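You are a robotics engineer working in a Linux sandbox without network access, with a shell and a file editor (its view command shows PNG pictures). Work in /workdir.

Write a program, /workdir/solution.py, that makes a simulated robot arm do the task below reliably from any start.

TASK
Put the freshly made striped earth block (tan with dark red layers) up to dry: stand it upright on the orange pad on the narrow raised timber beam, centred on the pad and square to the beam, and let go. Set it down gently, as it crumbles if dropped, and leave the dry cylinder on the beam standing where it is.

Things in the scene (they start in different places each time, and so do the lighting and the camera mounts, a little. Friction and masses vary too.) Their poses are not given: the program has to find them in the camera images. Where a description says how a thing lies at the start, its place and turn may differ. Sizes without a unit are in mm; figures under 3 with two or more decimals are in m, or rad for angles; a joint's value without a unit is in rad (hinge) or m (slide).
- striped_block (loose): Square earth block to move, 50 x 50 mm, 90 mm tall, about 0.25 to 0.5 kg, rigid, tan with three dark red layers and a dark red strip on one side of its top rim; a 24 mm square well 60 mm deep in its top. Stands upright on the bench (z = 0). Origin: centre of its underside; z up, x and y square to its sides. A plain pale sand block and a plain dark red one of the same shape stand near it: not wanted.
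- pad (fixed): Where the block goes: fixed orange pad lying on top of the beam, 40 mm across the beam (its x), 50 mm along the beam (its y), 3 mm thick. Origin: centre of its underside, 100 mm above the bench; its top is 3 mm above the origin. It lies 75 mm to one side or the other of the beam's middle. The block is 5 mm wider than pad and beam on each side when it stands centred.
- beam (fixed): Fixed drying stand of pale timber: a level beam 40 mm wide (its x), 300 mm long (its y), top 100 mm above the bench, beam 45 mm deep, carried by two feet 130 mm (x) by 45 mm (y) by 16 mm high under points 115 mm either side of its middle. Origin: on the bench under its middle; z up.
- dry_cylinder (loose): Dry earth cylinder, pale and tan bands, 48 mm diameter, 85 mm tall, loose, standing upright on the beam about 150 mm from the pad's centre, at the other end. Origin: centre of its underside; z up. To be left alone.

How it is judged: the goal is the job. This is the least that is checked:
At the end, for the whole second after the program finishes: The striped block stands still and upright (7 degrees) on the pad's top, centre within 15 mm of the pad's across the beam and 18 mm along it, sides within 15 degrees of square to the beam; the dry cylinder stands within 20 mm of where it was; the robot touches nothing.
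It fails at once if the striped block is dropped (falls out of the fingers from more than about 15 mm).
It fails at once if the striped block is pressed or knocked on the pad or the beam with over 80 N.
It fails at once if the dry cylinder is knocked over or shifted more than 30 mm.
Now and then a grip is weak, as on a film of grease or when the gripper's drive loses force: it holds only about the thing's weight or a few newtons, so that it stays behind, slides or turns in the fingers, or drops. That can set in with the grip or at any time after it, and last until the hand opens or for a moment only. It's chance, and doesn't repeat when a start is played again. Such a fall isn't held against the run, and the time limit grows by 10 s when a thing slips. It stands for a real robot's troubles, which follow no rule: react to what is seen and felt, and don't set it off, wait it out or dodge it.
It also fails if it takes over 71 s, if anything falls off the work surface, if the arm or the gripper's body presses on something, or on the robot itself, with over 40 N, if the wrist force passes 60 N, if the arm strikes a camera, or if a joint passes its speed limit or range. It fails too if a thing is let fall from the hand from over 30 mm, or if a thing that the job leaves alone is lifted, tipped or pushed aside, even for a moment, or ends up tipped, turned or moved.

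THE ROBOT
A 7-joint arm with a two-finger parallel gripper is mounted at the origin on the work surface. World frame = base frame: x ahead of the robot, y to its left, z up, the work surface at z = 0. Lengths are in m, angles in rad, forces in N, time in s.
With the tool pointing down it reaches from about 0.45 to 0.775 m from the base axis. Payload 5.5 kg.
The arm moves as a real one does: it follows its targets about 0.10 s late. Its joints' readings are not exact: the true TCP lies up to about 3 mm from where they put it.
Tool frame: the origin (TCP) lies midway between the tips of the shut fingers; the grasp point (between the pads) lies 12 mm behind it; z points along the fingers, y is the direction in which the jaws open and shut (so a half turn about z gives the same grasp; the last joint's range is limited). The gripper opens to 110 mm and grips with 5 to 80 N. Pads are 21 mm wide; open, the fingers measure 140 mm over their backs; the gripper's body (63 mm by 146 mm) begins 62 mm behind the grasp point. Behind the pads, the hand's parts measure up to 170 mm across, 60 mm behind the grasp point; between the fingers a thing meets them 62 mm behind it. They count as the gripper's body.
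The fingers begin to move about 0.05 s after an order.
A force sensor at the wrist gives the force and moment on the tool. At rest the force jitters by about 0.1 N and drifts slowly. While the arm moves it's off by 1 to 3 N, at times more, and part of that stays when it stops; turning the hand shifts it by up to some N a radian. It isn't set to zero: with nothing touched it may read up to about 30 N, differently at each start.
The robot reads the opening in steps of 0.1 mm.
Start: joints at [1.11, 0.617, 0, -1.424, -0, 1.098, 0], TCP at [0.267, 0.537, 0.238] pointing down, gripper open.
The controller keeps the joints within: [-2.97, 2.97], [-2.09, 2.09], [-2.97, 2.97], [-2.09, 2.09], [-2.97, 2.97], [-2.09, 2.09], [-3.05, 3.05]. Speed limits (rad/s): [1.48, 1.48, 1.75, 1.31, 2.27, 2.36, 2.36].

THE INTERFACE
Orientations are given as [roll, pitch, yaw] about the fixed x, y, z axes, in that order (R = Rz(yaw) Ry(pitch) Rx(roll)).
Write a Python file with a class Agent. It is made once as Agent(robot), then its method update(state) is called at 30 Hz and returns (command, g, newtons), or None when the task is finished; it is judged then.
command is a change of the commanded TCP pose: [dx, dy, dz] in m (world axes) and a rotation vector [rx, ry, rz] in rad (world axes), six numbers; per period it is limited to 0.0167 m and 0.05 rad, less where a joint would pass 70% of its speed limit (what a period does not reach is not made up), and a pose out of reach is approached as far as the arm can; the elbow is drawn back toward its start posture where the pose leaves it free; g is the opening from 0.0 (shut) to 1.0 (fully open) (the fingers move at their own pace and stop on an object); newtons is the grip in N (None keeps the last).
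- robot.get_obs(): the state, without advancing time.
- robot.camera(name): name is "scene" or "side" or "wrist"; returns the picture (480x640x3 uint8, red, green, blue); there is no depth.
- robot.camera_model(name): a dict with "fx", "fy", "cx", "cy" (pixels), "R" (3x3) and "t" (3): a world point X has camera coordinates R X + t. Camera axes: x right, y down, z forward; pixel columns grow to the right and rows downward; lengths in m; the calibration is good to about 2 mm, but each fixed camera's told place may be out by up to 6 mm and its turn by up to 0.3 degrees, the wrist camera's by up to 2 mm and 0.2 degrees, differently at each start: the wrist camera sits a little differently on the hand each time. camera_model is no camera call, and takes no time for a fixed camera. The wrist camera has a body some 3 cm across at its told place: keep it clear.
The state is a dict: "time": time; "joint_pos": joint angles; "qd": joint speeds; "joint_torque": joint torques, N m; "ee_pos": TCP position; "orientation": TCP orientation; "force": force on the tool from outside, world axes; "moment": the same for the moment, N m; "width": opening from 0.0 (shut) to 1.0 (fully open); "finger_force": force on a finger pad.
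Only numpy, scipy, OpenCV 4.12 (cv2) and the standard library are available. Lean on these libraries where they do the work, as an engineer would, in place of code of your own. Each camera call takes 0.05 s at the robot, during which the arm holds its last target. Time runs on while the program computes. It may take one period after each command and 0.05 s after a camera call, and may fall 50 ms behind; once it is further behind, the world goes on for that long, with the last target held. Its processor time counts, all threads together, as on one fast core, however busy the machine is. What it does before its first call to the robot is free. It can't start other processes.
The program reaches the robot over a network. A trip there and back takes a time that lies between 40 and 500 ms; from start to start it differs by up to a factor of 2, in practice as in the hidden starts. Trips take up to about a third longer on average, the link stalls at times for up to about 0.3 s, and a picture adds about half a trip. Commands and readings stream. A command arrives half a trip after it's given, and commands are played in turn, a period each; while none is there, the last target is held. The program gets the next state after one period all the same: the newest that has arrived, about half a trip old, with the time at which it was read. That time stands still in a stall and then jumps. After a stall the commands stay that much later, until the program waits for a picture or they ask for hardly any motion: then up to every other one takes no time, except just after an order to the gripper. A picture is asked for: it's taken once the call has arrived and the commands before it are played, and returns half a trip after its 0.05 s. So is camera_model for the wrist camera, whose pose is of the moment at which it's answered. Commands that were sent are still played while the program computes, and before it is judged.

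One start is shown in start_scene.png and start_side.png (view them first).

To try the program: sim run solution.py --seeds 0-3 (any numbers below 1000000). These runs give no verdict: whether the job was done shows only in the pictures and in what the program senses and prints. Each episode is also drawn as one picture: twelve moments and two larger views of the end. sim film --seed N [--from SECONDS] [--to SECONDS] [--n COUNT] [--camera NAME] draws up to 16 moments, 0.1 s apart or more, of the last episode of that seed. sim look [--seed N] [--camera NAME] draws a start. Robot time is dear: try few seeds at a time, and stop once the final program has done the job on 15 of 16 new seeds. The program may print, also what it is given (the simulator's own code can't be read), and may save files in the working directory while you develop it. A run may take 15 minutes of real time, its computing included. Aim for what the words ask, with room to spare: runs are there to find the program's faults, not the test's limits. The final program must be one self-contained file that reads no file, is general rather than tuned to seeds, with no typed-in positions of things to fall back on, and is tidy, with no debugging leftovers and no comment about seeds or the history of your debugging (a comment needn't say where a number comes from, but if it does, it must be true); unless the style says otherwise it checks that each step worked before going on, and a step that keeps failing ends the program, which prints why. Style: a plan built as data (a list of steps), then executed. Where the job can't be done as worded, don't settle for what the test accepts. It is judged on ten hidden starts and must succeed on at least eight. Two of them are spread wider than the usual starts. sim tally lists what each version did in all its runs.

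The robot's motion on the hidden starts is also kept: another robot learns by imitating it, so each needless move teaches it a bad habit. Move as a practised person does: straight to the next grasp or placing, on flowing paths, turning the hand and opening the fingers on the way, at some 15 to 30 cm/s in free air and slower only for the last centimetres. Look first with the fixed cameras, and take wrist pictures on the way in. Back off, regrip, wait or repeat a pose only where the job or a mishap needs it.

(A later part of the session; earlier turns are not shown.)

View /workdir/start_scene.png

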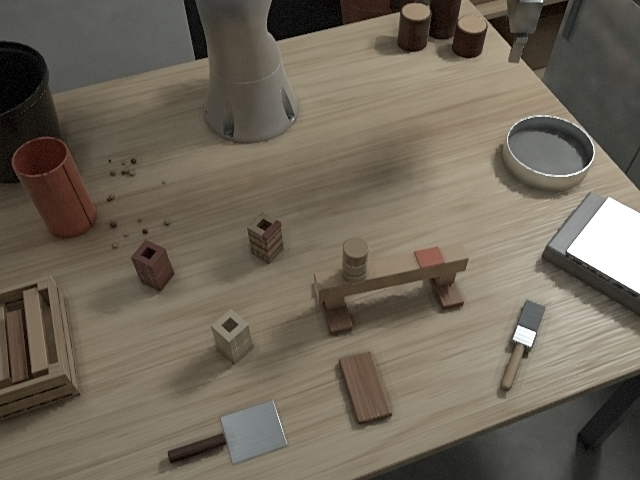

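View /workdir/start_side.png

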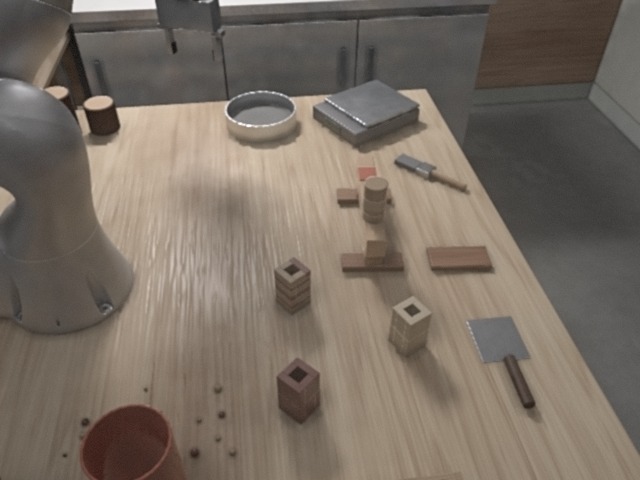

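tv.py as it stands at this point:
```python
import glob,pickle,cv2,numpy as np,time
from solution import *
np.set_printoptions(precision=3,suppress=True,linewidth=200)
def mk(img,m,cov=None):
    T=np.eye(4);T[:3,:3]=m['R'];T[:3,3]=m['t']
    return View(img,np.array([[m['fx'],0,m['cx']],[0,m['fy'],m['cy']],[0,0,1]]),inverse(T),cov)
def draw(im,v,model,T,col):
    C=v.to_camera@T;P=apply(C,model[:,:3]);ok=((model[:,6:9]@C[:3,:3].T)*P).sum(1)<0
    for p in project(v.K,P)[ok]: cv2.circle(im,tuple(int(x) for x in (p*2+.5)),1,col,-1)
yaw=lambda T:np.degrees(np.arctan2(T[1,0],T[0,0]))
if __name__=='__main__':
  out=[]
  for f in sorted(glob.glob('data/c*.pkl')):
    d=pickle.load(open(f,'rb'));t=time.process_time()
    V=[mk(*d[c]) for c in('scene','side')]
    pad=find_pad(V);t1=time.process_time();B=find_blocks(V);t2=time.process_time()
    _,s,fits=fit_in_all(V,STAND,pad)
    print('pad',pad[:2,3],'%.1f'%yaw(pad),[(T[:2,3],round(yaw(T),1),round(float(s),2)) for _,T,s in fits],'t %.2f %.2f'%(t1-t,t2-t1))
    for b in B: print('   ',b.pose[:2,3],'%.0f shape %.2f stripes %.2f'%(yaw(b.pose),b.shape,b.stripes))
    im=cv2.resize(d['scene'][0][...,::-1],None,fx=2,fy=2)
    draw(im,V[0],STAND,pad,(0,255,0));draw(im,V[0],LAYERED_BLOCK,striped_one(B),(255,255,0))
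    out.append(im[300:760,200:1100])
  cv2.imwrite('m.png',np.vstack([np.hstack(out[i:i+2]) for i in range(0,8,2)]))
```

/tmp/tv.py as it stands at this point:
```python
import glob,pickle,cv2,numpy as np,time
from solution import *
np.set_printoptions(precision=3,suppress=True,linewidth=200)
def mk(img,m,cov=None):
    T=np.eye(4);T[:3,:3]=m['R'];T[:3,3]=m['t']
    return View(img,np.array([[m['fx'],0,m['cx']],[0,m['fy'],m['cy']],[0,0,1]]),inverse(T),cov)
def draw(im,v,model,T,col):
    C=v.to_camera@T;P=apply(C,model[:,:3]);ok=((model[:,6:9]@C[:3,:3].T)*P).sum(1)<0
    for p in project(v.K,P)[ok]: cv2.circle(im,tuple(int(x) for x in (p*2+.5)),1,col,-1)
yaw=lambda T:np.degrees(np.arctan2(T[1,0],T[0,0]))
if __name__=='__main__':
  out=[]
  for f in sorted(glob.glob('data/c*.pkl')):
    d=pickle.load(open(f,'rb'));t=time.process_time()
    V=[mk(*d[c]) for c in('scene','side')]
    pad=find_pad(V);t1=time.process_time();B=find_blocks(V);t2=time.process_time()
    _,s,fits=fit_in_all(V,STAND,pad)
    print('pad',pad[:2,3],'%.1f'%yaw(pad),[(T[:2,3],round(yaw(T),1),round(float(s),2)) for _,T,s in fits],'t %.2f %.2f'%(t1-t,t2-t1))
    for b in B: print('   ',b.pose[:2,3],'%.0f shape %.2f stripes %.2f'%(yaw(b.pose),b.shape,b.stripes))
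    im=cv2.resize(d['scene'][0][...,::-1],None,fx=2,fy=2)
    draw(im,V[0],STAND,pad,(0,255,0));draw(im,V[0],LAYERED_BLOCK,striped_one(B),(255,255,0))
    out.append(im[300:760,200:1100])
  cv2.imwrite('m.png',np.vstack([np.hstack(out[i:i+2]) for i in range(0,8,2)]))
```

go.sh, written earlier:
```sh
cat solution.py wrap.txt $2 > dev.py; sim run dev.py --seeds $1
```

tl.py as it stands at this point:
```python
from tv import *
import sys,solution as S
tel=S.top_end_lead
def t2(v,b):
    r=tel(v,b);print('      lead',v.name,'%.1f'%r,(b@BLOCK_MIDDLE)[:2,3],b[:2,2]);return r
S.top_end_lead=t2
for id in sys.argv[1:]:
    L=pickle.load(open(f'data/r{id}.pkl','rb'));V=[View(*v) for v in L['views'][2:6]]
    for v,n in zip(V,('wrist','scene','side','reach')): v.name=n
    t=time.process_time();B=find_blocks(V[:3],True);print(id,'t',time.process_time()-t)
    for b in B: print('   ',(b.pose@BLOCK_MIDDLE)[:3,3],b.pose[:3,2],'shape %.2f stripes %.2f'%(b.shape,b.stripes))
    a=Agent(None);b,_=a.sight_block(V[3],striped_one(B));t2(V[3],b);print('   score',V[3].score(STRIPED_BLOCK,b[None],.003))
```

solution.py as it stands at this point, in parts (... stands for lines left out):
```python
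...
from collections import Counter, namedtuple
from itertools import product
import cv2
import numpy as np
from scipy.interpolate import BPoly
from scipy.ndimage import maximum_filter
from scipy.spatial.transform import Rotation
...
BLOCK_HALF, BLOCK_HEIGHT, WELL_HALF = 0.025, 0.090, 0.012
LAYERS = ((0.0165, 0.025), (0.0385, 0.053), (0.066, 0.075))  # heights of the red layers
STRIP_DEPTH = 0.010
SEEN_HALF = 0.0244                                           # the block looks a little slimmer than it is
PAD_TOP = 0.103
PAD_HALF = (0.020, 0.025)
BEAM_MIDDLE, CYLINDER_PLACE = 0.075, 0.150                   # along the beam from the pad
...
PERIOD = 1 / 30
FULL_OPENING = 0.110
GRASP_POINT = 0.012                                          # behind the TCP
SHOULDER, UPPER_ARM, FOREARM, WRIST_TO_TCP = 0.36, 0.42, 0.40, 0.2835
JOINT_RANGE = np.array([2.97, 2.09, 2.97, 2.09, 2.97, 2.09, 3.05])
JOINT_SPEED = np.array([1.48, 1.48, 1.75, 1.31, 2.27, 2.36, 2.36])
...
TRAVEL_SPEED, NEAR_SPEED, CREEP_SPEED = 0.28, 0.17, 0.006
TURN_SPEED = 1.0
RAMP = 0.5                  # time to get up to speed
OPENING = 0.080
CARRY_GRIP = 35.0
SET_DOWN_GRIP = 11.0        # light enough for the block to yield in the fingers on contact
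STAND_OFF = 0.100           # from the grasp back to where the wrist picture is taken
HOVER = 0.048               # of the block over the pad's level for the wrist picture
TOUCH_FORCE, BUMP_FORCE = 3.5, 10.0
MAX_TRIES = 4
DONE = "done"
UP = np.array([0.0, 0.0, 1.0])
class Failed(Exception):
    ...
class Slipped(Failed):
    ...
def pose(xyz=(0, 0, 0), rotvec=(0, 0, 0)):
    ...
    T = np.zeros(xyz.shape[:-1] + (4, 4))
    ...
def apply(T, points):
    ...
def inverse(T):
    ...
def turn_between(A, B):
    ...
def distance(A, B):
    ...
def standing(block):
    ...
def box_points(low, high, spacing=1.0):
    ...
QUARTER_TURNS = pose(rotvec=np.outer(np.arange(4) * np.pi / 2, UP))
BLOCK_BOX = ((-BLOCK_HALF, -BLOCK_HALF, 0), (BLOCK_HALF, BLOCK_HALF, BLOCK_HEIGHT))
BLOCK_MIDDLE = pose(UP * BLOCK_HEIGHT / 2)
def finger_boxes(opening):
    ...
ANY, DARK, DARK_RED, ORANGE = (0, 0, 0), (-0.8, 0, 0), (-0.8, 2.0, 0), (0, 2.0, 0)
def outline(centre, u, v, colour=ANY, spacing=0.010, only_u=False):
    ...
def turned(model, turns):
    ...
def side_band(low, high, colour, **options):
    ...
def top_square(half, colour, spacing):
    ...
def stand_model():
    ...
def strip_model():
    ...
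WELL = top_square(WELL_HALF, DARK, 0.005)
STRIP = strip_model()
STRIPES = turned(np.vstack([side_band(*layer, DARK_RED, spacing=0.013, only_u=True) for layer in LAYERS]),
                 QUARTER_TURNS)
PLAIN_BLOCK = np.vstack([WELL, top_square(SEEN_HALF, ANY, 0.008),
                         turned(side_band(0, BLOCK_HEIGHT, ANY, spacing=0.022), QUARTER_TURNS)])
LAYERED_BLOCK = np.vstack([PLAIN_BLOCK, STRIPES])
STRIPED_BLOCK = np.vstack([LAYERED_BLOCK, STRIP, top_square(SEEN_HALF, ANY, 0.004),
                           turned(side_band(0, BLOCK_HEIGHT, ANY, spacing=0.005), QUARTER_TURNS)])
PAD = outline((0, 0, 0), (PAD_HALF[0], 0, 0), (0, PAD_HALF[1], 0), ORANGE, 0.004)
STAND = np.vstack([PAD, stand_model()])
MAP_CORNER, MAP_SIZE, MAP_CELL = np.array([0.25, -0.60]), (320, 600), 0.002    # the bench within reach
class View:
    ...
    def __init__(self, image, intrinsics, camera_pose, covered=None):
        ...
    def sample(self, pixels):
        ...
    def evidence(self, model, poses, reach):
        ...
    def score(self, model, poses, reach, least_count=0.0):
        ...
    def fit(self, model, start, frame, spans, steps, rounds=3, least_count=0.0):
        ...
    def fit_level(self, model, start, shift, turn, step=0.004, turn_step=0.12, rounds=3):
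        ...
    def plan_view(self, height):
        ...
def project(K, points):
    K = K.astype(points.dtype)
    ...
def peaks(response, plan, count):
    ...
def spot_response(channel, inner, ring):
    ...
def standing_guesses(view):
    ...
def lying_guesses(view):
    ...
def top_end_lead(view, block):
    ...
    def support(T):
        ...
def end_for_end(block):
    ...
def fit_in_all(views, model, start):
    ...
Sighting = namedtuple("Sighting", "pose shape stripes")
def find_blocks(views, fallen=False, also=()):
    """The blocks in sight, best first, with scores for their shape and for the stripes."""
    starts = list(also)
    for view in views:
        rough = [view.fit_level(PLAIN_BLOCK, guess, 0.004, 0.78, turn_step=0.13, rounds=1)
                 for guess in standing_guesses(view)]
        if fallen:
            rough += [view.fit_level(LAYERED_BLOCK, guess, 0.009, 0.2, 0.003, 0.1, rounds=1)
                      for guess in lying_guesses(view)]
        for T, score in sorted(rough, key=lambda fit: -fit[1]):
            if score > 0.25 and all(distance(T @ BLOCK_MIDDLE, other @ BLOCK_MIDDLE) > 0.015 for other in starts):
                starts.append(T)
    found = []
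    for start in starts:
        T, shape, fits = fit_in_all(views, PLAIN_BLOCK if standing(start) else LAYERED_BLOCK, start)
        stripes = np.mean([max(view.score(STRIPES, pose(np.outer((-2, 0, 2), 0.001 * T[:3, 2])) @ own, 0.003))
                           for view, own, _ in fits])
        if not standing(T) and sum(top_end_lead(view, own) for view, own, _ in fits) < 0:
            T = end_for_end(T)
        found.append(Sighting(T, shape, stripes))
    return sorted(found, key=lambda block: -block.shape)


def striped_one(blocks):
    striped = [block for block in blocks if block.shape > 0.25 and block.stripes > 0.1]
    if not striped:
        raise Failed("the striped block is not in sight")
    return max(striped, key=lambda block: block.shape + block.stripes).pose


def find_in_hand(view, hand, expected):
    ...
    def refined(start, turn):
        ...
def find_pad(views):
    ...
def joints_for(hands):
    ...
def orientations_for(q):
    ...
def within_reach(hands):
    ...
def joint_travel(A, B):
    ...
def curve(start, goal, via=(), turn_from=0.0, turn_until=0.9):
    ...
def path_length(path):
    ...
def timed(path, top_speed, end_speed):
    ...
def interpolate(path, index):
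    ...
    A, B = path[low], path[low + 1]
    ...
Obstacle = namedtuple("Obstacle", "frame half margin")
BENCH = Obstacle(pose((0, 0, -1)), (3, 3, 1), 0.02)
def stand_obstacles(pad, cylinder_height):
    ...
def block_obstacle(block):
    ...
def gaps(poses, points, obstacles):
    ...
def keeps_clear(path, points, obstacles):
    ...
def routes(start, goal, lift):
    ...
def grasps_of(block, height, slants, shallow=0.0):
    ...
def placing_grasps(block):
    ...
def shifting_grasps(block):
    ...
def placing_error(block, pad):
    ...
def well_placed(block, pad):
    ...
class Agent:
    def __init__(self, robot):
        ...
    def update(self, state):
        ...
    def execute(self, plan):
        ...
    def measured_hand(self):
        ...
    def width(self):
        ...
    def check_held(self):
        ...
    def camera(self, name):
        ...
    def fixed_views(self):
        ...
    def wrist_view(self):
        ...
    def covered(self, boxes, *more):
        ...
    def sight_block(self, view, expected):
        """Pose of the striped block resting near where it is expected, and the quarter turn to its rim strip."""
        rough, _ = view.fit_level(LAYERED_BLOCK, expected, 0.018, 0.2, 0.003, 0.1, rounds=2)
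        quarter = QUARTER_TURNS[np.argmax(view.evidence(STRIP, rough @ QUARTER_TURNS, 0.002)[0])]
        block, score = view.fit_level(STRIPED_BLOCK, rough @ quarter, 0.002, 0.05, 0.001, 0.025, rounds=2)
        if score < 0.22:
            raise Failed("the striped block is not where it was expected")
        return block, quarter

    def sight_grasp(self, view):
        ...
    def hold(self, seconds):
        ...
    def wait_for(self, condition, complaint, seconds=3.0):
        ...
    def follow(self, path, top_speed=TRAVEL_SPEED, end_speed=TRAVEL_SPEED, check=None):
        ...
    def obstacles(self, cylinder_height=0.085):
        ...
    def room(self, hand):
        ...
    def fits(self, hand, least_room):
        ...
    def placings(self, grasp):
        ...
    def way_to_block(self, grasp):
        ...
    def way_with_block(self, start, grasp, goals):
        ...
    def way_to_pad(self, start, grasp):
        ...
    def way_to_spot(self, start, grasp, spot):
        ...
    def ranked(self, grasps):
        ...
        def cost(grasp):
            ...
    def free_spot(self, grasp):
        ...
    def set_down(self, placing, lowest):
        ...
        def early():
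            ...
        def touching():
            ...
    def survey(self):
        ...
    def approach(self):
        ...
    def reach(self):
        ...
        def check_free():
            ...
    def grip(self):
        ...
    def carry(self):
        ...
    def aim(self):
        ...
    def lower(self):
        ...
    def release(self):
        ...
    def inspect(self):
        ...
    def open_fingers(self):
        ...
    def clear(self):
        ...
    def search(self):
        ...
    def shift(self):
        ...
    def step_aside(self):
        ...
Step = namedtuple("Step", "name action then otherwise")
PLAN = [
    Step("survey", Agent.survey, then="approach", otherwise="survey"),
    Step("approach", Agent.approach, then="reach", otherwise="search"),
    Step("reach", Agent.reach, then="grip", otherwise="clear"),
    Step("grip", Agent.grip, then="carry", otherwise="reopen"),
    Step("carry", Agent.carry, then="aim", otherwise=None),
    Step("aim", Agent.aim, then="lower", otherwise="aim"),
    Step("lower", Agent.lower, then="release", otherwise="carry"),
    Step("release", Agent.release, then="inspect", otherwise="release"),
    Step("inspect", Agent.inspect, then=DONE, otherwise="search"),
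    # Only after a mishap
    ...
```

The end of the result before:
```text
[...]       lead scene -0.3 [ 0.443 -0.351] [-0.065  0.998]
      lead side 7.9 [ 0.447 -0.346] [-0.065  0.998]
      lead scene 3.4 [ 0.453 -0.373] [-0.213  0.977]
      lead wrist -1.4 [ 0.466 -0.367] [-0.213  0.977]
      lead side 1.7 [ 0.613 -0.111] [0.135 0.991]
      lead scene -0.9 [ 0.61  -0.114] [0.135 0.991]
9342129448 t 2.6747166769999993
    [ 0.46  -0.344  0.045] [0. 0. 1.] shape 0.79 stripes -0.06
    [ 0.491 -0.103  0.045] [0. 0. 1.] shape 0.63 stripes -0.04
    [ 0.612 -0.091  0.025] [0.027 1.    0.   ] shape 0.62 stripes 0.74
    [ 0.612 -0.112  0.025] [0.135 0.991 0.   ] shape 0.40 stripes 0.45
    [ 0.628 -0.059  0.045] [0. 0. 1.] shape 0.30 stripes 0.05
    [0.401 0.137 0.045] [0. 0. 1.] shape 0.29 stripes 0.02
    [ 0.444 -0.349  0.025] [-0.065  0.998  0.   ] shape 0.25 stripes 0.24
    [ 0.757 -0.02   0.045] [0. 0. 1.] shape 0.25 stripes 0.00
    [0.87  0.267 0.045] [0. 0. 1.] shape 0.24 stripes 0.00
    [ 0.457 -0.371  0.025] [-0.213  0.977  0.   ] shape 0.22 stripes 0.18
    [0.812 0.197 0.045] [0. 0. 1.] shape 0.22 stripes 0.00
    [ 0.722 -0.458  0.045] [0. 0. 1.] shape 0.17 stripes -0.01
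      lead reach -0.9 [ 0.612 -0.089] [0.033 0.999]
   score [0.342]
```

```bash
cd /workdir; sed -i 's/if score > 0.25 and all/if score > 0.35 and all/; s/block.shape > 0.25 and block.stripes > 0.1\]/block.shape > 0.35 and block.stripes > 0.12]/; s/if score < 0.22:/if score < 0.27:/' solution.py; cat > dv.py <<'E'
from tv import *
import sys
for id in sys.argv[1:]:
    L=pickle.load(open(f'data/r{id}.pkl','rb'))['st'];print(id)
    for (s0,h0,c0,*_),(s,h,c,*_) in zip(L,L[1:]):
        if s['time']-s0['time']>.45 and c0 in('reach','aim','lower','inspect','search'):
            M=pose(s['ee_pos'],Rotation.from_euler('xyz',s['orientation']).as_rotvec())
            print('  %.1f'%s['time'],c0,'dev %.1f mm %.1f deg'%(1000*distance(M,h0),np.degrees(np.linalg.norm(turn_between(M,h0)))),s['joint_pos'].round(2),joints_for(h0[None])[0].round(2))
E
python dv.py 323809077 323745315 323742060 323747227
```

```text
323809077
  25.8 reach dev 0.0 mm 0.0 deg [-0.28  1.2   0.27 -0.81 -0.05  1.63 -2.73] [-0.18  1.19 -0.   -0.81  0.17  1.63 -2.83]
  33.5 lower dev 0.0 mm 0.0 deg [-0.37  0.75  0.22 -1.81  1.16  1.02  0.71] [-0.2   0.74 -0.   -1.81  1.27  1.14  0.67]
  39.3 search dev 0.0 mm 0.0 deg [-0.6   0.81  0.43 -1.8   0.96  0.95  0.76] [-0.27  0.76 -0.   -1.8   1.21  1.17  0.63]
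323745315
  30.8 reach dev 0.0 mm 0.0 deg [-0.78  1.32  0.43 -0.94  0.39  1.45 -2.23] [-0.59  1.28 -0.   -0.94  0.78  1.56 -2.39]
  36.6 lower dev 0.0 mm 0.0 deg [ 0.07  0.72 -0.09 -1.54  0.12  1.5   0.06] [ 0.01  0.71  0.   -1.54  0.08  1.5   0.11]
  42.4 search dev 0.0 mm 0.0 deg [ 0.1   0.52  0.01 -1.67  0.06  1.26  0.2 ] [ 0.11  0.52  0.   -1.67  0.07  1.26  0.19]
  50.1 reach dev 0.0 mm 0.0 deg [-0.26  1.09  0.37 -1.09 -0.05  1.45 -2.55] [-0.07  1.06 -0.   -1.09  0.24  1.46 -2.72]
  57.3 lower dev 0.0 mm 0.0 deg [-0.47  0.69  0.09 -1.92  1.02  1.22  0.56] [-0.4   0.69 -0.   -1.92  1.06  1.26  0.54]
  62.4 search dev 0.0 mm 0.0 deg [-0.66  0.7   0.15 -1.94  0.89  1.24  0.52] [-0.54  0.7  -0.   -1.94  0.96  1.3   0.47]
323742060
  23.6 reach dev 0.0 mm 0.0 deg [-0.2   0.52  0.05 -1.95 -0.04  0.67 -1.61] [-0.16  0.52 -0.   -1.95 -0.    0.67 -1.65]
  35.9 reach dev 0.0 mm 0.0 deg [ 0.67  0.88 -0.77 -1.83  0.08  0.7   1.69] [ 0.11  0.71  0.   -1.83 -0.71  0.85  2.31]
  44.5 lower dev 0.0 mm 0.0 deg [ 0.7   0.72 -0.19 -1.88 -1.94  0.64 -0.53] [ 0.55  0.71  0.   -1.88 -1.96  0.73 -0.59]
  55.4 lower dev 0.0 mm 0.0 deg [ 0.6   0.67 -0.15 -1.49 -0.26  0.71 -2.23] [ 0.5   0.66  0.   -1.49 -0.4   0.73 -2.14]
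323747227
  22.7 reach dev 0.1 mm 0.0 deg [ 0.09  0.69 -0.13 -1.64  0.11  0.82  1.51] [-0.01  0.68 -0.   -1.64 -0.    0.81  1.6 ]
  31.5 reach dev 0.0 mm 0.0 deg [ 0.43  0.85 -0.31 -1.59 -0.36  0.89  2.06] [ 0.21  0.82  0.   -1.59 -0.63  0.97  2.24]
  38.6 lower dev 0.0 mm 0.0 deg [ 0.97  1.12 -0.16 -0.99 -0.68  1.7  -0.84] [ 0.89  1.12  0.   -0.99 -0.8   1.75 -0.79]
  45.9 search dev 0.0 mm 0.0 deg [ 1.04  0.92 -0.22 -1.08 -0.31  1.53 -0.88] [ 0.93  0.91  0.   -1.08 -0.46  1.56 -0.8 ]
```

```bash
cd /workdir; sh go.sh 5-8 inj2.txt
```

```text
seed 5: ran (40.22 s, 2.6 s of it while the program computed)
  peaks (forces smoothed over 0.04 s; joint_speed as a share of its limit): {'wrist_N': 19.83, 'joint_speed': 0.42}
  printed:
    log 697172746
    laid at [ 0.5776 -0.0389  0.025 ] axis [ 0.8632 -0.5049  0.    ] strip [-0.  0.  1.]
    Seen 0.2 mm across, -2.5 mm along and 0.4 degrees off the pad.
    The block stands on the pad.
    survey@0.0 clear@17.7 search@17.7 approach@18.5 reach@24.3 [0.64, 0.53, 0.65, 0.66] grip@26.2 carry@26.8 aim@31.8 [0.76, 0.68, 0.76, 0.70, 0.42, 0.74, 0.76, 0.70, 0.43, 0.83, 0.51] lower@32.5 release@36.4 inspect@37.9 [0.73, 0.69]
    block [0.5514 0.1631 0.103 ] pad [0.5517 0.1656]
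seed 6: ran (34.86 s, 2.29 s of it while the program computed)
  peaks (forces smoothed over 0.04 s; joint_speed as a share of its limit): {'wrist_N': 16.43, 'joint_speed': 0.47}
  printed:
    log 697426264
    laid at [ 0.6085 -0.0918  0.025 ] axis [0.0463 0.9989 0.    ] strip [-0.9989  0.0463 -0.    ]
    Seen -0.4 mm across, -0.8 mm along and 1.8 degrees off the pad.
    The block stands on the pad.
    survey@0.0 clear@16.7 search@16.7 approach@17.4 reach@22.4 [0.57, 0.54, 0.57, 0.61] grip@24.2 carry@24.7 aim@27.9 [0.76, 0.76, 0.76, 0.59, 0.57, 0.75, 0.76, 0.58, 0.58, 0.73, 0.48] lower@28.6 release@31.3 inspect@32.7 [0.74, 0.69]
    block [0.4296 0.0705 0.103 ] pad [0.4301 0.0712]
seed 7: ran (47.43 s, 3.38 s of it while the program computed)
  peaks (forces smoothed over 0.04 s; joint_speed as a share of its limit): {'wrist_N': 20.04, 'joint_speed': 0.56}
  printed:
    log 697195274
    laid at [ 0.4188 -0.0718  0.025 ] axis [-0.0864  0.9963  0.    ] strip [0.9963 0.0864 0.    ]
    Seen 3.5 mm across, -0.7 mm along and 2.9 degrees off the pad.
    The block stands on the pad.
    survey@0.0 clear@15.6 search@15.6 approach@16.4 reach@21.1 [0.56, 0.54, 0.55, 0.46] grip@22.9 shift@23.5 approach@29.1 reach@31.0 [0.66, 0.59, 0.66, 0.67] grip@32.9 carry@33.5 aim@39.2 [0.75, 0.67, 0.75, 0.72, 0.47, 0.73, 0.75, 0.73, 0.52, 0.91, 0.59] lower@39.9 release@43.6 inspect@45.2 [0.72, 0.70]
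    block [0.6187 0.2217 0.103 ] pad [0.622  0.2202]
seed 8: ran (35.35 s, 2.91 s of it while the program computed)
  peaks (forces smoothed over 0.04 s; joint_speed as a share of its limit): {'wrist_N': 22.3, 'joint_speed': 0.57}
  printed:
    log 697214049
    laid at [ 0.5496 -0.0001  0.025 ] axis [-0.0403 -0.9992  0.    ] strip [-0.9992  0.0403  0.    ]
    Seen -0.1 mm across, -4.3 mm along and -0.4 degrees off the pad.
    The block stands on the pad.
    survey@0.0 clear@15.8 search@15.8 approach@16.4 reach@22.1 [0.58, 0.61, 0.61, 0.63] grip@23.9 carry@24.3 aim@27.9 [0.63, 0.63, 0.63, 0.52, 0.47, 0.62, 0.63, 0.54, 0.48, 0.91, 0.55] lower@28.5 release@31.9 inspect@33.3 [0.68, 0.63]
    block [0.4719 0.3355 0.103 ] pad [0.4728 0.3313]
seed 5 drawn, picture: /workdir/pics/film_39_5.png
seed 6 drawn, picture: /workdir/pics/film_39_6.png
seed 7 drawn, picture: /workdir/pics/film_39_7.png
seed 8 drawn, picture: /workdir/pics/film_39_8.png
4 run
```

View /workdir/pics/film_39_7.png

```bash
cd /workdir; sed -n '/^class Agent/,$p' solution.py
```

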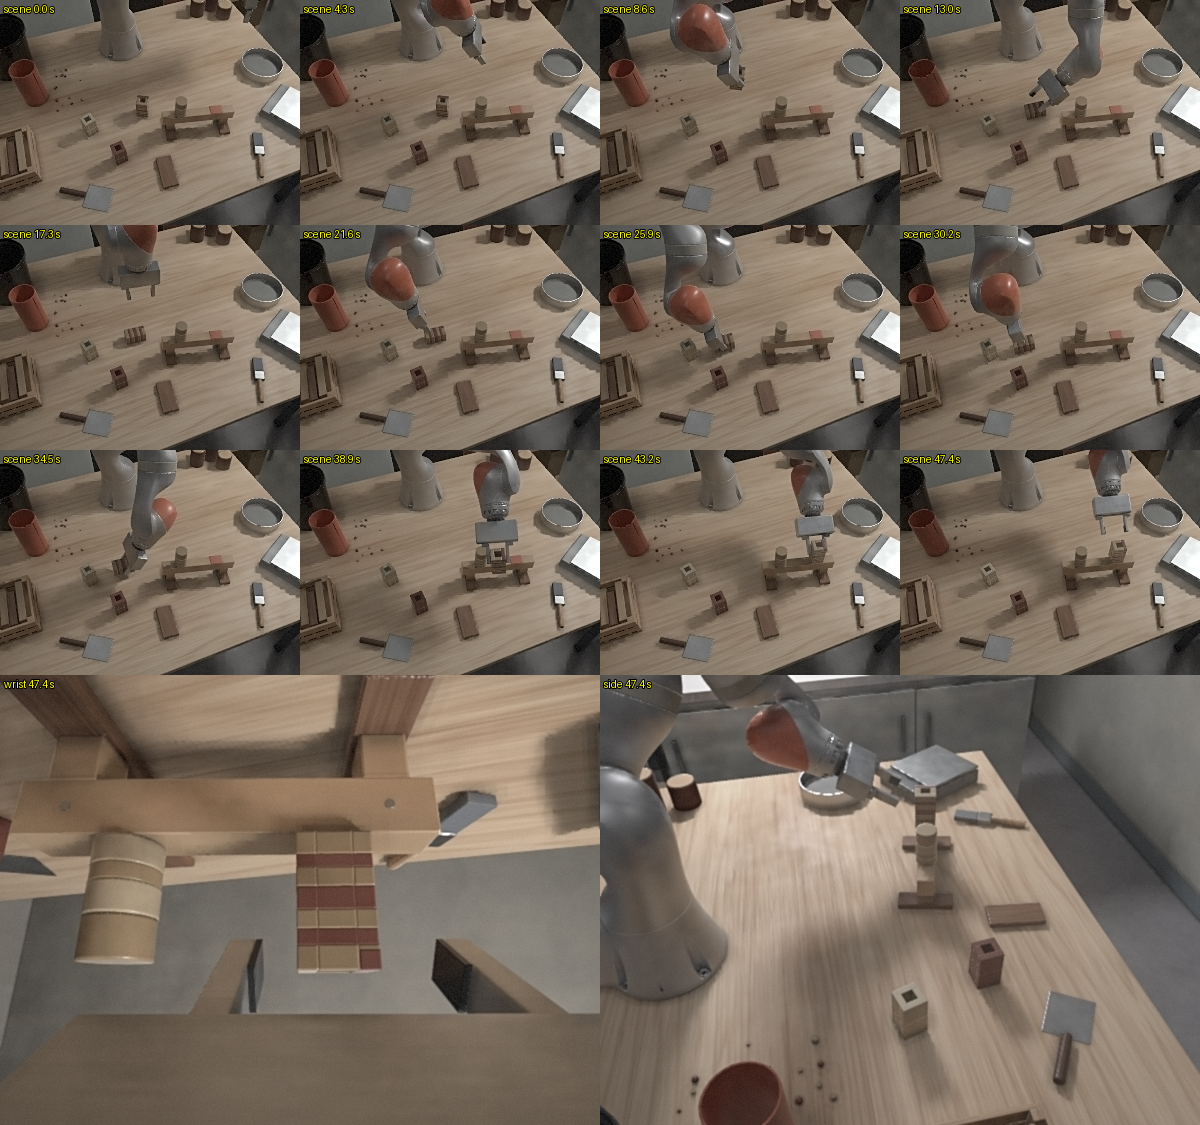

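```text
class Agent:
    def __init__(self, robot):
        self.robot = robot
        self.state = None
        self.hand = None                    # commanded pose of the TCP
        self.opening, self.grip_force = FULL_OPENING, CARRY_GRIP
        self.wrist_K = self.wrist_mount = self.hand_points = None
        self.block = self.pad = None        # latest poses
        self.neighbours = []
        self.grasp = None                   # hand in the block's frame
        self.first_grasp = None             # the same when the fingers shut
        self.quarter = None                 # which way round the block goes on the pad
        self.spot = None                    # where a fallen block is to be shifted to
        self.touch_doubt = 0.0              # how far off the expected height of contact may be
        self.job = self.execute(PLAN)

    def update(self, state):
        self.state = state
        if self.hand is None:
            self.hand = self.measured_hand()
        target = next(self.job, None)
        if target is None:
            return None
        command = np.r_[target[:3, 3] - self.hand[:3, 3], turn_between(self.hand, target)]
        self.hand = target
        return command, self.opening / FULL_OPENING, self.grip_force

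    def execute(self, plan):
        """Run the steps, yielding one hand pose per period; a step may return the name of the next."""
        steps, failures = {step.name: step for step in plan}, Counter()
        step = plan[0]
        while step:
            try:
                outcome = yield from step.action(self) or ()
                step = steps.get(outcome or step.then)
            except Failed as failure:
                print(f"{self.state['time']:.1f} s, {step.name}: {failure}")
                failures[step.name] += 1
                remedy = "clear" if isinstance(failure, Slipped) else step.otherwise
                if remedy is None or failures[step.name] >= MAX_TRIES:
                    print(f"Stopped: the step '{step.name}' cannot be done: {failure}.")
                    return
                step = steps[remedy]
        print("The block stands on the pad.")

    # -------- senses

    def measured_hand(self):
        return pose(self.state["ee_pos"], Rotation.from_euler("xyz", self.state["orientation"]).as_rotvec())

    def width(self):
        return self.state["width"] * FULL_OPENING

    def check_held(self):
        if self.width() < 2 * BLOCK_HALF - 0.006:
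            raise Slipped("the block has slipped out of the fingers")

    def camera(self, name):
        """Intrinsic matrix and pose of a camera."""
        model = self.robot.camera_model(name)
        to_camera = np.eye(4)
        to_camera[:3, :3], to_camera[:3, 3] = model["R"], model["t"]
        return np.array([[model["fx"], 0, model["cx"]], [0, model["fy"], model["cy"]], [0, 0, 1]]), inverse(to_camera)

    def fixed_views(self):
        return [View(self.robot.camera(name), *self.camera(name)) for name in ("scene", "side")]

    def wrist_view(self):
        """Let the arm catch up and take a wrist picture."""
        yield from self.hold(0.15)
        image = self.robot.camera("wrist")
        self.state = self.robot.get_obs()
        self.hand = self.measured_hand()
        fingers = finger_boxes(self.width()) if self.opening else []     # a held block is seen in front of them
        return View(image, self.wrist_K, self.hand @ self.wrist_mount, self.covered(fingers))

    def covered(self, boxes, *more):
        """Mask of the wrist picture's pixels hidden by the hand's body, and by boxes and shapes in its frame."""
        boxes = [((-0.023, -0.1, -0.12), (0.023, 0.1, -0.074)), *boxes]
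        mask = np.zeros((480, 640), np.uint8)
        for corners in [box_points(*box) for box in boxes] + list(more):
            pixels = project(self.wrist_K, apply(inverse(self.wrist_mount), corners))
            cv2.fillConvexPoly(mask, cv2.convexHull(pixels.astype(np.int32)), 1)
        return mask

    def sight_block(self, view, expected):
        """Pose of the striped block resting near where it is expected, and the quarter turn to its rim strip."""
        rough, _ = view.fit_level(LAYERED_BLOCK, expected, 0.018, 0.2, 0.003, 0.1, rounds=2)
        quarter = QUARTER_TURNS[np.argmax(view.evidence(STRIP, rough @ QUARTER_TURNS, 0.002)[0])]
        block, score = view.fit_level(STRIPED_BLOCK, rough @ quarter, 0.002, 0.05, 0.001, 0.025, rounds=2)
        if score < 0.27:
            raise Failed("the striped block is not where it was expected")
        return block, quarter

    def sight_grasp(self, view):
        """Update how the block sits in the fingers."""
        block, shifted = find_in_hand(view, self.hand, self.hand @ inverse(self.grasp))
        if shifted:
            print(f"{self.state['time']:.1f} s: the block has shifted in the fingers")
            self.touch_doubt = 0.003
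        self.grasp = inverse(block) @ self.hand

    # -------- motion

    def hold(self, seconds):
        for _ in range(round(seconds / PERIOD)):
            yield self.hand

    def wait_for(self, condition, complaint, seconds=3.0):
        for _ in range(round(seconds / PERIOD)):
            if condition():
                return
            yield self.hand
        raise Failed(complaint)

    def follow(self, path, top_speed=TRAVEL_SPEED, end_speed=TRAVEL_SPEED, check=None):
        """Move along the path; if the check fails, brake along it."""
        poses = timed(path, top_speed, end_speed)
        for i, target in enumerate(poses):
            try:
                if check:
                    check()
            except Failed:
                braking = i - 1 + np.cumsum(np.linspace(1, 0, 7)[1:-1])
                yield from interpolate(poses, np.clip(braking, 0, len(poses) - 1)) if i else ()
                raise
            yield target

    def obstacles(self, cylinder_height=0.085):
        return [BENCH, *stand_obstacles(self.pad, cylinder_height), *map(block_obstacle, self.neighbours)]

    def room(self, hand):
        """The hand's least distance from the things beside it; minus infinity if it would touch the bench."""
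        gap = gaps(hand[None], self.hand_points, self.obstacles())[0]
        return gap[1:].min() if gap[0] > 0.005 else -np.inf

    def fits(self, hand, least_room):
        """Whether the hand can be at this pose, come in to it and lift from it."""
        poses = np.array([hand, hand @ pose(-UP * STAND_OFF), pose(UP * HOVER) @ hand])
        return within_reach(poses) and self.room(hand) > least_room

    def placings(self, grasp):
        """The ways round in which the hand can stand the block on the pad."""
        hands = [(quarter, self.pad @ quarter @ grasp) for quarter in QUARTER_TURNS]
        return [(quarter, hand) for quarter, hand in hands if self.fits(hand, 0.02)]

    def way_to_block(self, grasp):
        """A clear path for the empty hand to where it stands off from the grasp, or None."""
        goal = self.block @ grasp @ pose(-UP * STAND_OFF)
        obstacles = self.obstacles() + [block_obstacle(self.block)]
        paths = (curve(self.hand, goal, via) for _, via in routes(self.hand, goal, lift=False))
        return next((path for path in paths
                     if within_reach(path) and keeps_clear(path, self.hand_points, obstacles)), None)

    def way_with_block(self, start, grasp, goals):
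        """The cheapest clear path to one of the goals, given as (cost, tag, pose), and its tag; or None.

        It allows for the block sliding down, and goes round the cylinder rather than over it if it can.
        """
        sagging = apply(inverse(grasp), box_points((-BLOCK_HALF, -BLOCK_HALF, -0.02), BLOCK_BOX[1], 0.026))
        options = sorted(((cost + extra, tag, goal, via) for cost, tag, goal in goals
                          for extra, via in routes(start, goal, lift=True)), key=lambda option: option[0])
        around, over = self.obstacles(cylinder_height=1.0), self.obstacles()
        for obstacles, choice in ((around, options[:200]), (over, options[::3])):
            for _, tag, goal, via in choice:
                path = curve(start, goal, via, turn_from=0.15)
                if (keeps_clear(path, sagging, obstacles) and within_reach(path)
                        and keeps_clear(path, self.hand_points, over)):
                    return path, tag
        return None

    def way_to_pad(self, start, grasp):
        """A path to just short of the pad, where the wrist camera sees past the block, and the way round."""
        covered = self.covered(finger_boxes(2 * BLOCK_HALF), apply(inverse(grasp), box_points(*BLOCK_BOX)))
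        pad_rim = apply(self.pad, PAD[:, :3] + 0.006 * PAD[:, 3:6])
        goals = []
        for (quarter, placing), angle in product(self.placings(grasp), np.arange(12) * np.pi / 6):
            for short in (0.035, 0.05, 0.065, 0.08):
                goal = pose((short * np.cos(angle), short * np.sin(angle), HOVER)) @ placing
                pixels = project(self.wrist_K, apply(inverse(goal @ self.wrist_mount), pad_rim)).astype(int)
                inside = (pixels >= 0).all() and (pixels < (640, 480)).all()
                if inside and covered[pixels[:, 1], pixels[:, 0]].mean() < 0.2:
                    cost = distance(start, goal) + 2 * short + 0.15 * joint_travel(start, placing)
                    goals.append((cost, quarter, goal))
                    break
        return self.way_with_block(start, grasp, goals)

    def way_to_spot(self, start, grasp, spot):
        return self.way_with_block(start, grasp, [(0, None, pose(UP * HOVER) @ spot @ grasp)])

    def ranked(self, grasps):
        """The grasps that fit, those first that have room, little slant and need least turning."""
        def cost(grasp):
            hand = self.block @ grasp
            onward = min((joint_travel(hand, placing) for _, placing in self.placings(grasp)), default=0)
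            slants = np.arccos(np.minimum([-hand[2, 2], abs(grasp[2, 2])], 1))
            cramped = max(0, 0.025 - self.room(hand))
            return joint_travel(self.hand, hand) + onward + 150 * cramped + 20 * (slants ** 2).sum()

        return sorted((grasp for grasp in grasps if self.fits(self.block @ grasp, 0.005)), key=cost)

    def free_spot(self, grasp):
        """A pose near by to which the lying block can be shifted, and from which it can go on the pad."""
        middle = (self.block @ BLOCK_MIDDLE)[:3, 3]
        bearing = np.arctan2(middle[1], middle[0])
        spots = [pose((r * np.cos(a), r * np.sin(a), middle[2]), UP * turn) @ pose(-middle) @ self.block
                 for r, a, turn in product((0.5, 0.56, 0.62, 0.67), bearing + 0.12 * np.arange(-5, 6),
                                           np.pi / 6 * np.arange(-5, 7))]
        spots.sort(key=lambda spot: distance(spot, self.block) + 0.04 * np.linalg.norm(turn_between(spot, self.block)))
        points = box_points(*BLOCK_BOX, 0.026)
        free = gaps(np.array(spots), points, self.obstacles()[1:]).min(1) > 0.04
        for spot in np.array(spots)[free]:
            if (self.fits(spot @ grasp, 0.02)
                    and any(self.fits(spot @ second, 0.03) and self.way_to_pad(spot @ second, second)
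                            for second in placing_grasps(spot))
                    and self.way_to_spot(self.block @ grasp, grasp, spot)):
                return spot
        return None

    def set_down(self, placing, lowest):
        """Come down, creeping the last bit; returns whether the weight was taken up at the expected height."""
        self.grip_force = SET_DOWN_GRIP
        goal = pose(UP * self.touch_doubt) @ placing
        hanging = self.state["force"][2]

        def early():
            return self.state["ee_pos"][2] > goal[2, 3] + 0.003

        def touching():
            self.check_held()
            return self.state["force"][2] - hanging > (BUMP_FORCE if early() else TOUCH_FORCE)

        via = [np.r_[goal[:2, 3], max(self.hand[2, 3], goal[2, 3] + 0.02)], goal[:3, 3] + 0.02 * UP]
        for target in timed(curve(self.hand, goal, via, turn_until=0.6), NEAR_SPEED, 0.015):
            if touching():
                break
            yield target
        for _ in range(round(12 / PERIOD)):
            height = self.hand[2, 3]
            if touching() or height < lowest - 0.004 - self.touch_doubt:
                break
            # The arm is stiff and its readings are late: lead them only a little, to bound the force.
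            lead = min(0.0006 + 0.25 * (goal[2, 3] - height), 0.003)
            drop = np.clip(height - self.state["ee_pos"][2] + lead, 0, CREEP_SPEED * PERIOD)
            yield pose(-UP * drop) @ self.hand
        return touching() and not early()

    # -------- steps

    def survey(self):
        """Find the blocks and the pad with the fixed cameras."""
        self.wrist_K, camera = self.camera("wrist")
        self.wrist_mount = inverse(self.hand) @ camera
        lens = self.wrist_mount[:3, 3]
        boxes = [*finger_boxes(OPENING), ((-0.032, -0.085, -0.14), (0.032, 0.085, -0.072)),
                 (lens - 0.016, lens + 0.016)]
        self.hand_points = np.vstack([box_points(*box, 0.022) for box in boxes]
                                     + [box_points((-0.06, -0.06, -0.34), (0.06, 0.06, -0.17), 0.06)])
        views = self.fixed_views()
        self.pad = find_pad(views)
        blocks = find_blocks(views)
        self.block = striped_one(blocks)
        self.neighbours = [b.pose for b in blocks if distance(b.pose, self.block) > 0.04 and b.shape > 0.3][:2]

    def approach(self):
        """Choose a grasp and go to stand off from it; a block that lies awkwardly is to be shifted first."""
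        self.spot = None
        for self.grasp in self.ranked(placing_grasps(self.block)):
            path = self.way_to_block(self.grasp)
            if path is not None and self.way_to_pad(self.block @ self.grasp, self.grasp):
                break
        else:
            for self.grasp in [] if standing(self.block) else self.ranked(shifting_grasps(self.block)):
                path = self.way_to_block(self.grasp)
                self.spot = None if path is None else self.free_spot(self.grasp)
                if self.spot is not None:
                    break
            else:
                raise Failed("there is no clear way to grasp the block")
        self.opening = OPENING
        yield from self.follow(path)

    def reach(self):
        """Refine the block's pose with the wrist camera and put the fingers round it."""
        view = yield from self.wrist_view()
        self.block, quarter = self.sight_block(view, self.block)
        if not standing(self.block) and top_end_lead(view, self.block) < -3:
            self.block = end_for_end(self.block)
            return "approach"
        self.grasp = inverse(quarter) @ self.grasp
        if self.spot is not None:
            self.spot = self.spot @ quarter
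        goal = self.block @ self.grasp
        rest = self.state["force"]

        def check_free():
            if np.linalg.norm(self.state["force"] - rest) > 12:
                raise Failed("the hand has met something")

        via = [goal[:3, 3] - back * goal[:3, 2] for back in (0.08, 0.05)]
        yield from self.follow(curve(self.hand, goal, via, turn_until=0.55), NEAR_SPEED, 0.06, check_free)

    def grip(self):
        """Shut the fingers and make sure that they press on something as wide as the block."""
        self.opening, self.grip_force, self.first_grasp = 0.0, CARRY_GRIP, self.grasp
        self.touch_doubt = 0.0004 if standing(self.block) else 0.003
        yield from self.wait_for(lambda: self.width() < 2 * BLOCK_HALF + 0.003, "the fingers do not close")
        yield from self.wait_for(lambda: self.check_held() or self.state["finger_force"] > 0.6 * CARRY_GRIP,
                                 "the grip is weak", 0.8)
        return None if self.spot is None else "shift"

    def carry(self):
        """Take the block to just short of the pad."""
        self.grip_force = CARRY_GRIP
        way = self.way_to_pad(self.hand, self.grasp)
        if not way:
            raise Failed("there is no clear way to the pad")
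        path, self.quarter = way
        yield from self.follow(path, check=self.check_held)

    def aim(self):
        """See the pad and the held block in one wrist picture."""
        view = yield from self.wrist_view()
        self.check_held()
        self.sight_grasp(view)
        pad, score = view.fit_level(PAD, self.pad, 0.015, 0.08, 0.003, 0.04)
        if score < 0.3:
            raise Failed("the wrist camera does not see the pad")
        self.pad, _ = view.fit_level(STAND, pad, 0.001, 0.02, 0.001, 0.01, rounds=1)

    def lower(self):
        """Set the block on the pad; if the contact is not as expected, see how it stands."""
        placing = self.pad @ self.quarter @ self.grasp
        lowest = min(placing[2, 3], (self.pad @ self.first_grasp)[2, 3])
        if not (yield from self.set_down(placing, lowest)):
            view = yield from self.wrist_view()
            self.check_held()
            self.sight_grasp(view)
            if not well_placed(self.hand @ inverse(self.grasp), self.pad):
                raise Failed("the block has not come to stand on the pad")

    def release(self):
        """Open the fingers and draw the hand back."""
        yield from self.open_fingers()
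        yield from self.follow(curve(self.hand, self.hand @ pose(-UP * 0.085)), NEAR_SPEED)

    def inspect(self):
        """Check in the wrist camera that the block stands centred and square."""
        view = yield from self.wrist_view()
        self.block, _ = self.sight_block(view, self.pad @ self.quarter)
        offset, _, turn = placing_error(self.block, self.pad)
        print(f"Seen {1000 * offset[0]:.1f} mm across, {1000 * offset[1]:.1f} mm along "
              f"and {np.degrees(turn):.1f} degrees off the pad.")
        if not well_placed(self.block, self.pad):
            raise Failed("the block stands off the pad's centre")

    def open_fingers(self):
        self.opening = OPENING
        yield from self.wait_for(lambda: self.width() > 2 * BLOCK_HALF + 0.008, "the fingers do not open")

    def clear(self):
        """After a mishap, open the fingers and rise far enough to look about."""
        yield from self.open_fingers()
        if self.hand[2, 3] < 0.24:
            goal = pose(UP * (0.25 - self.hand[2, 3])) @ self.hand
            yield from self.follow(curve(self.hand, goal))

    def search(self):
        """Find the block again, standing or fallen."""
        views = [(yield from self.wrist_view()), *self.fixed_views()]
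        self.block = striped_one(find_blocks(views, fallen=True, also=[self.pad]))
        if well_placed(self.block, self.pad):
            return DONE

    def shift(self):
        """Lay the fallen block where there is room to take it at a slant."""
        way = self.way_to_spot(self.hand, self.grasp, self.spot)
        if not way:
            raise Failed("there is no clear way to the free spot")
        yield from self.follow(way[0], check=self.check_held)
        yield from self.hold(0.6)           # for a force reading at rest
        placing = self.spot @ self.grasp
        if not (yield from self.set_down(placing, placing[2, 3])):
            raise Failed("the block did not meet the bench as expected")
        self.block = self.spot
        yield from self.release()

    def step_aside(self):
        """Move the arm up and round, out of the cameras' way."""
        goal = pose((0, 0, min(0.04, 0.33 - self.hand[2, 3])), UP * 0.25) @ self.hand
        yield from self.follow(curve(self.hand, goal))


Step = namedtuple("Step", "name action then otherwise")

PLAN = [
    Step("survey", Agent.survey, then="approach", otherwise="survey"),
    Step("approach", Agent.approach, then="reach", otherwise="search"),
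    Step("reach", Agent.reach, then="grip", otherwise="clear"),
    Step("grip", Agent.grip, then="carry", otherwise="reopen"),
    Step("carry", Agent.carry, then="aim", otherwise=None),
    Step("aim", Agent.aim, then="lower", otherwise="aim"),
    Step("lower", Agent.lower, then="release", otherwise="carry"),
    Step("release", Agent.release, then="inspect", otherwise="release"),
    Step("inspect", Agent.inspect, then=DONE, otherwise="search"),
    # Only after a mishap
    Step("reopen", Agent.open_fingers, then="grip", otherwise="reopen"),
    Step("clear", Agent.clear, then="search", otherwise="clear"),
    Step("search", Agent.search, then="approach", otherwise="step aside"),
    Step("shift", Agent.shift, then="approach", otherwise="clear"),
    Step("step aside", Agent.step_aside, then="search", otherwise="search"),
]
```

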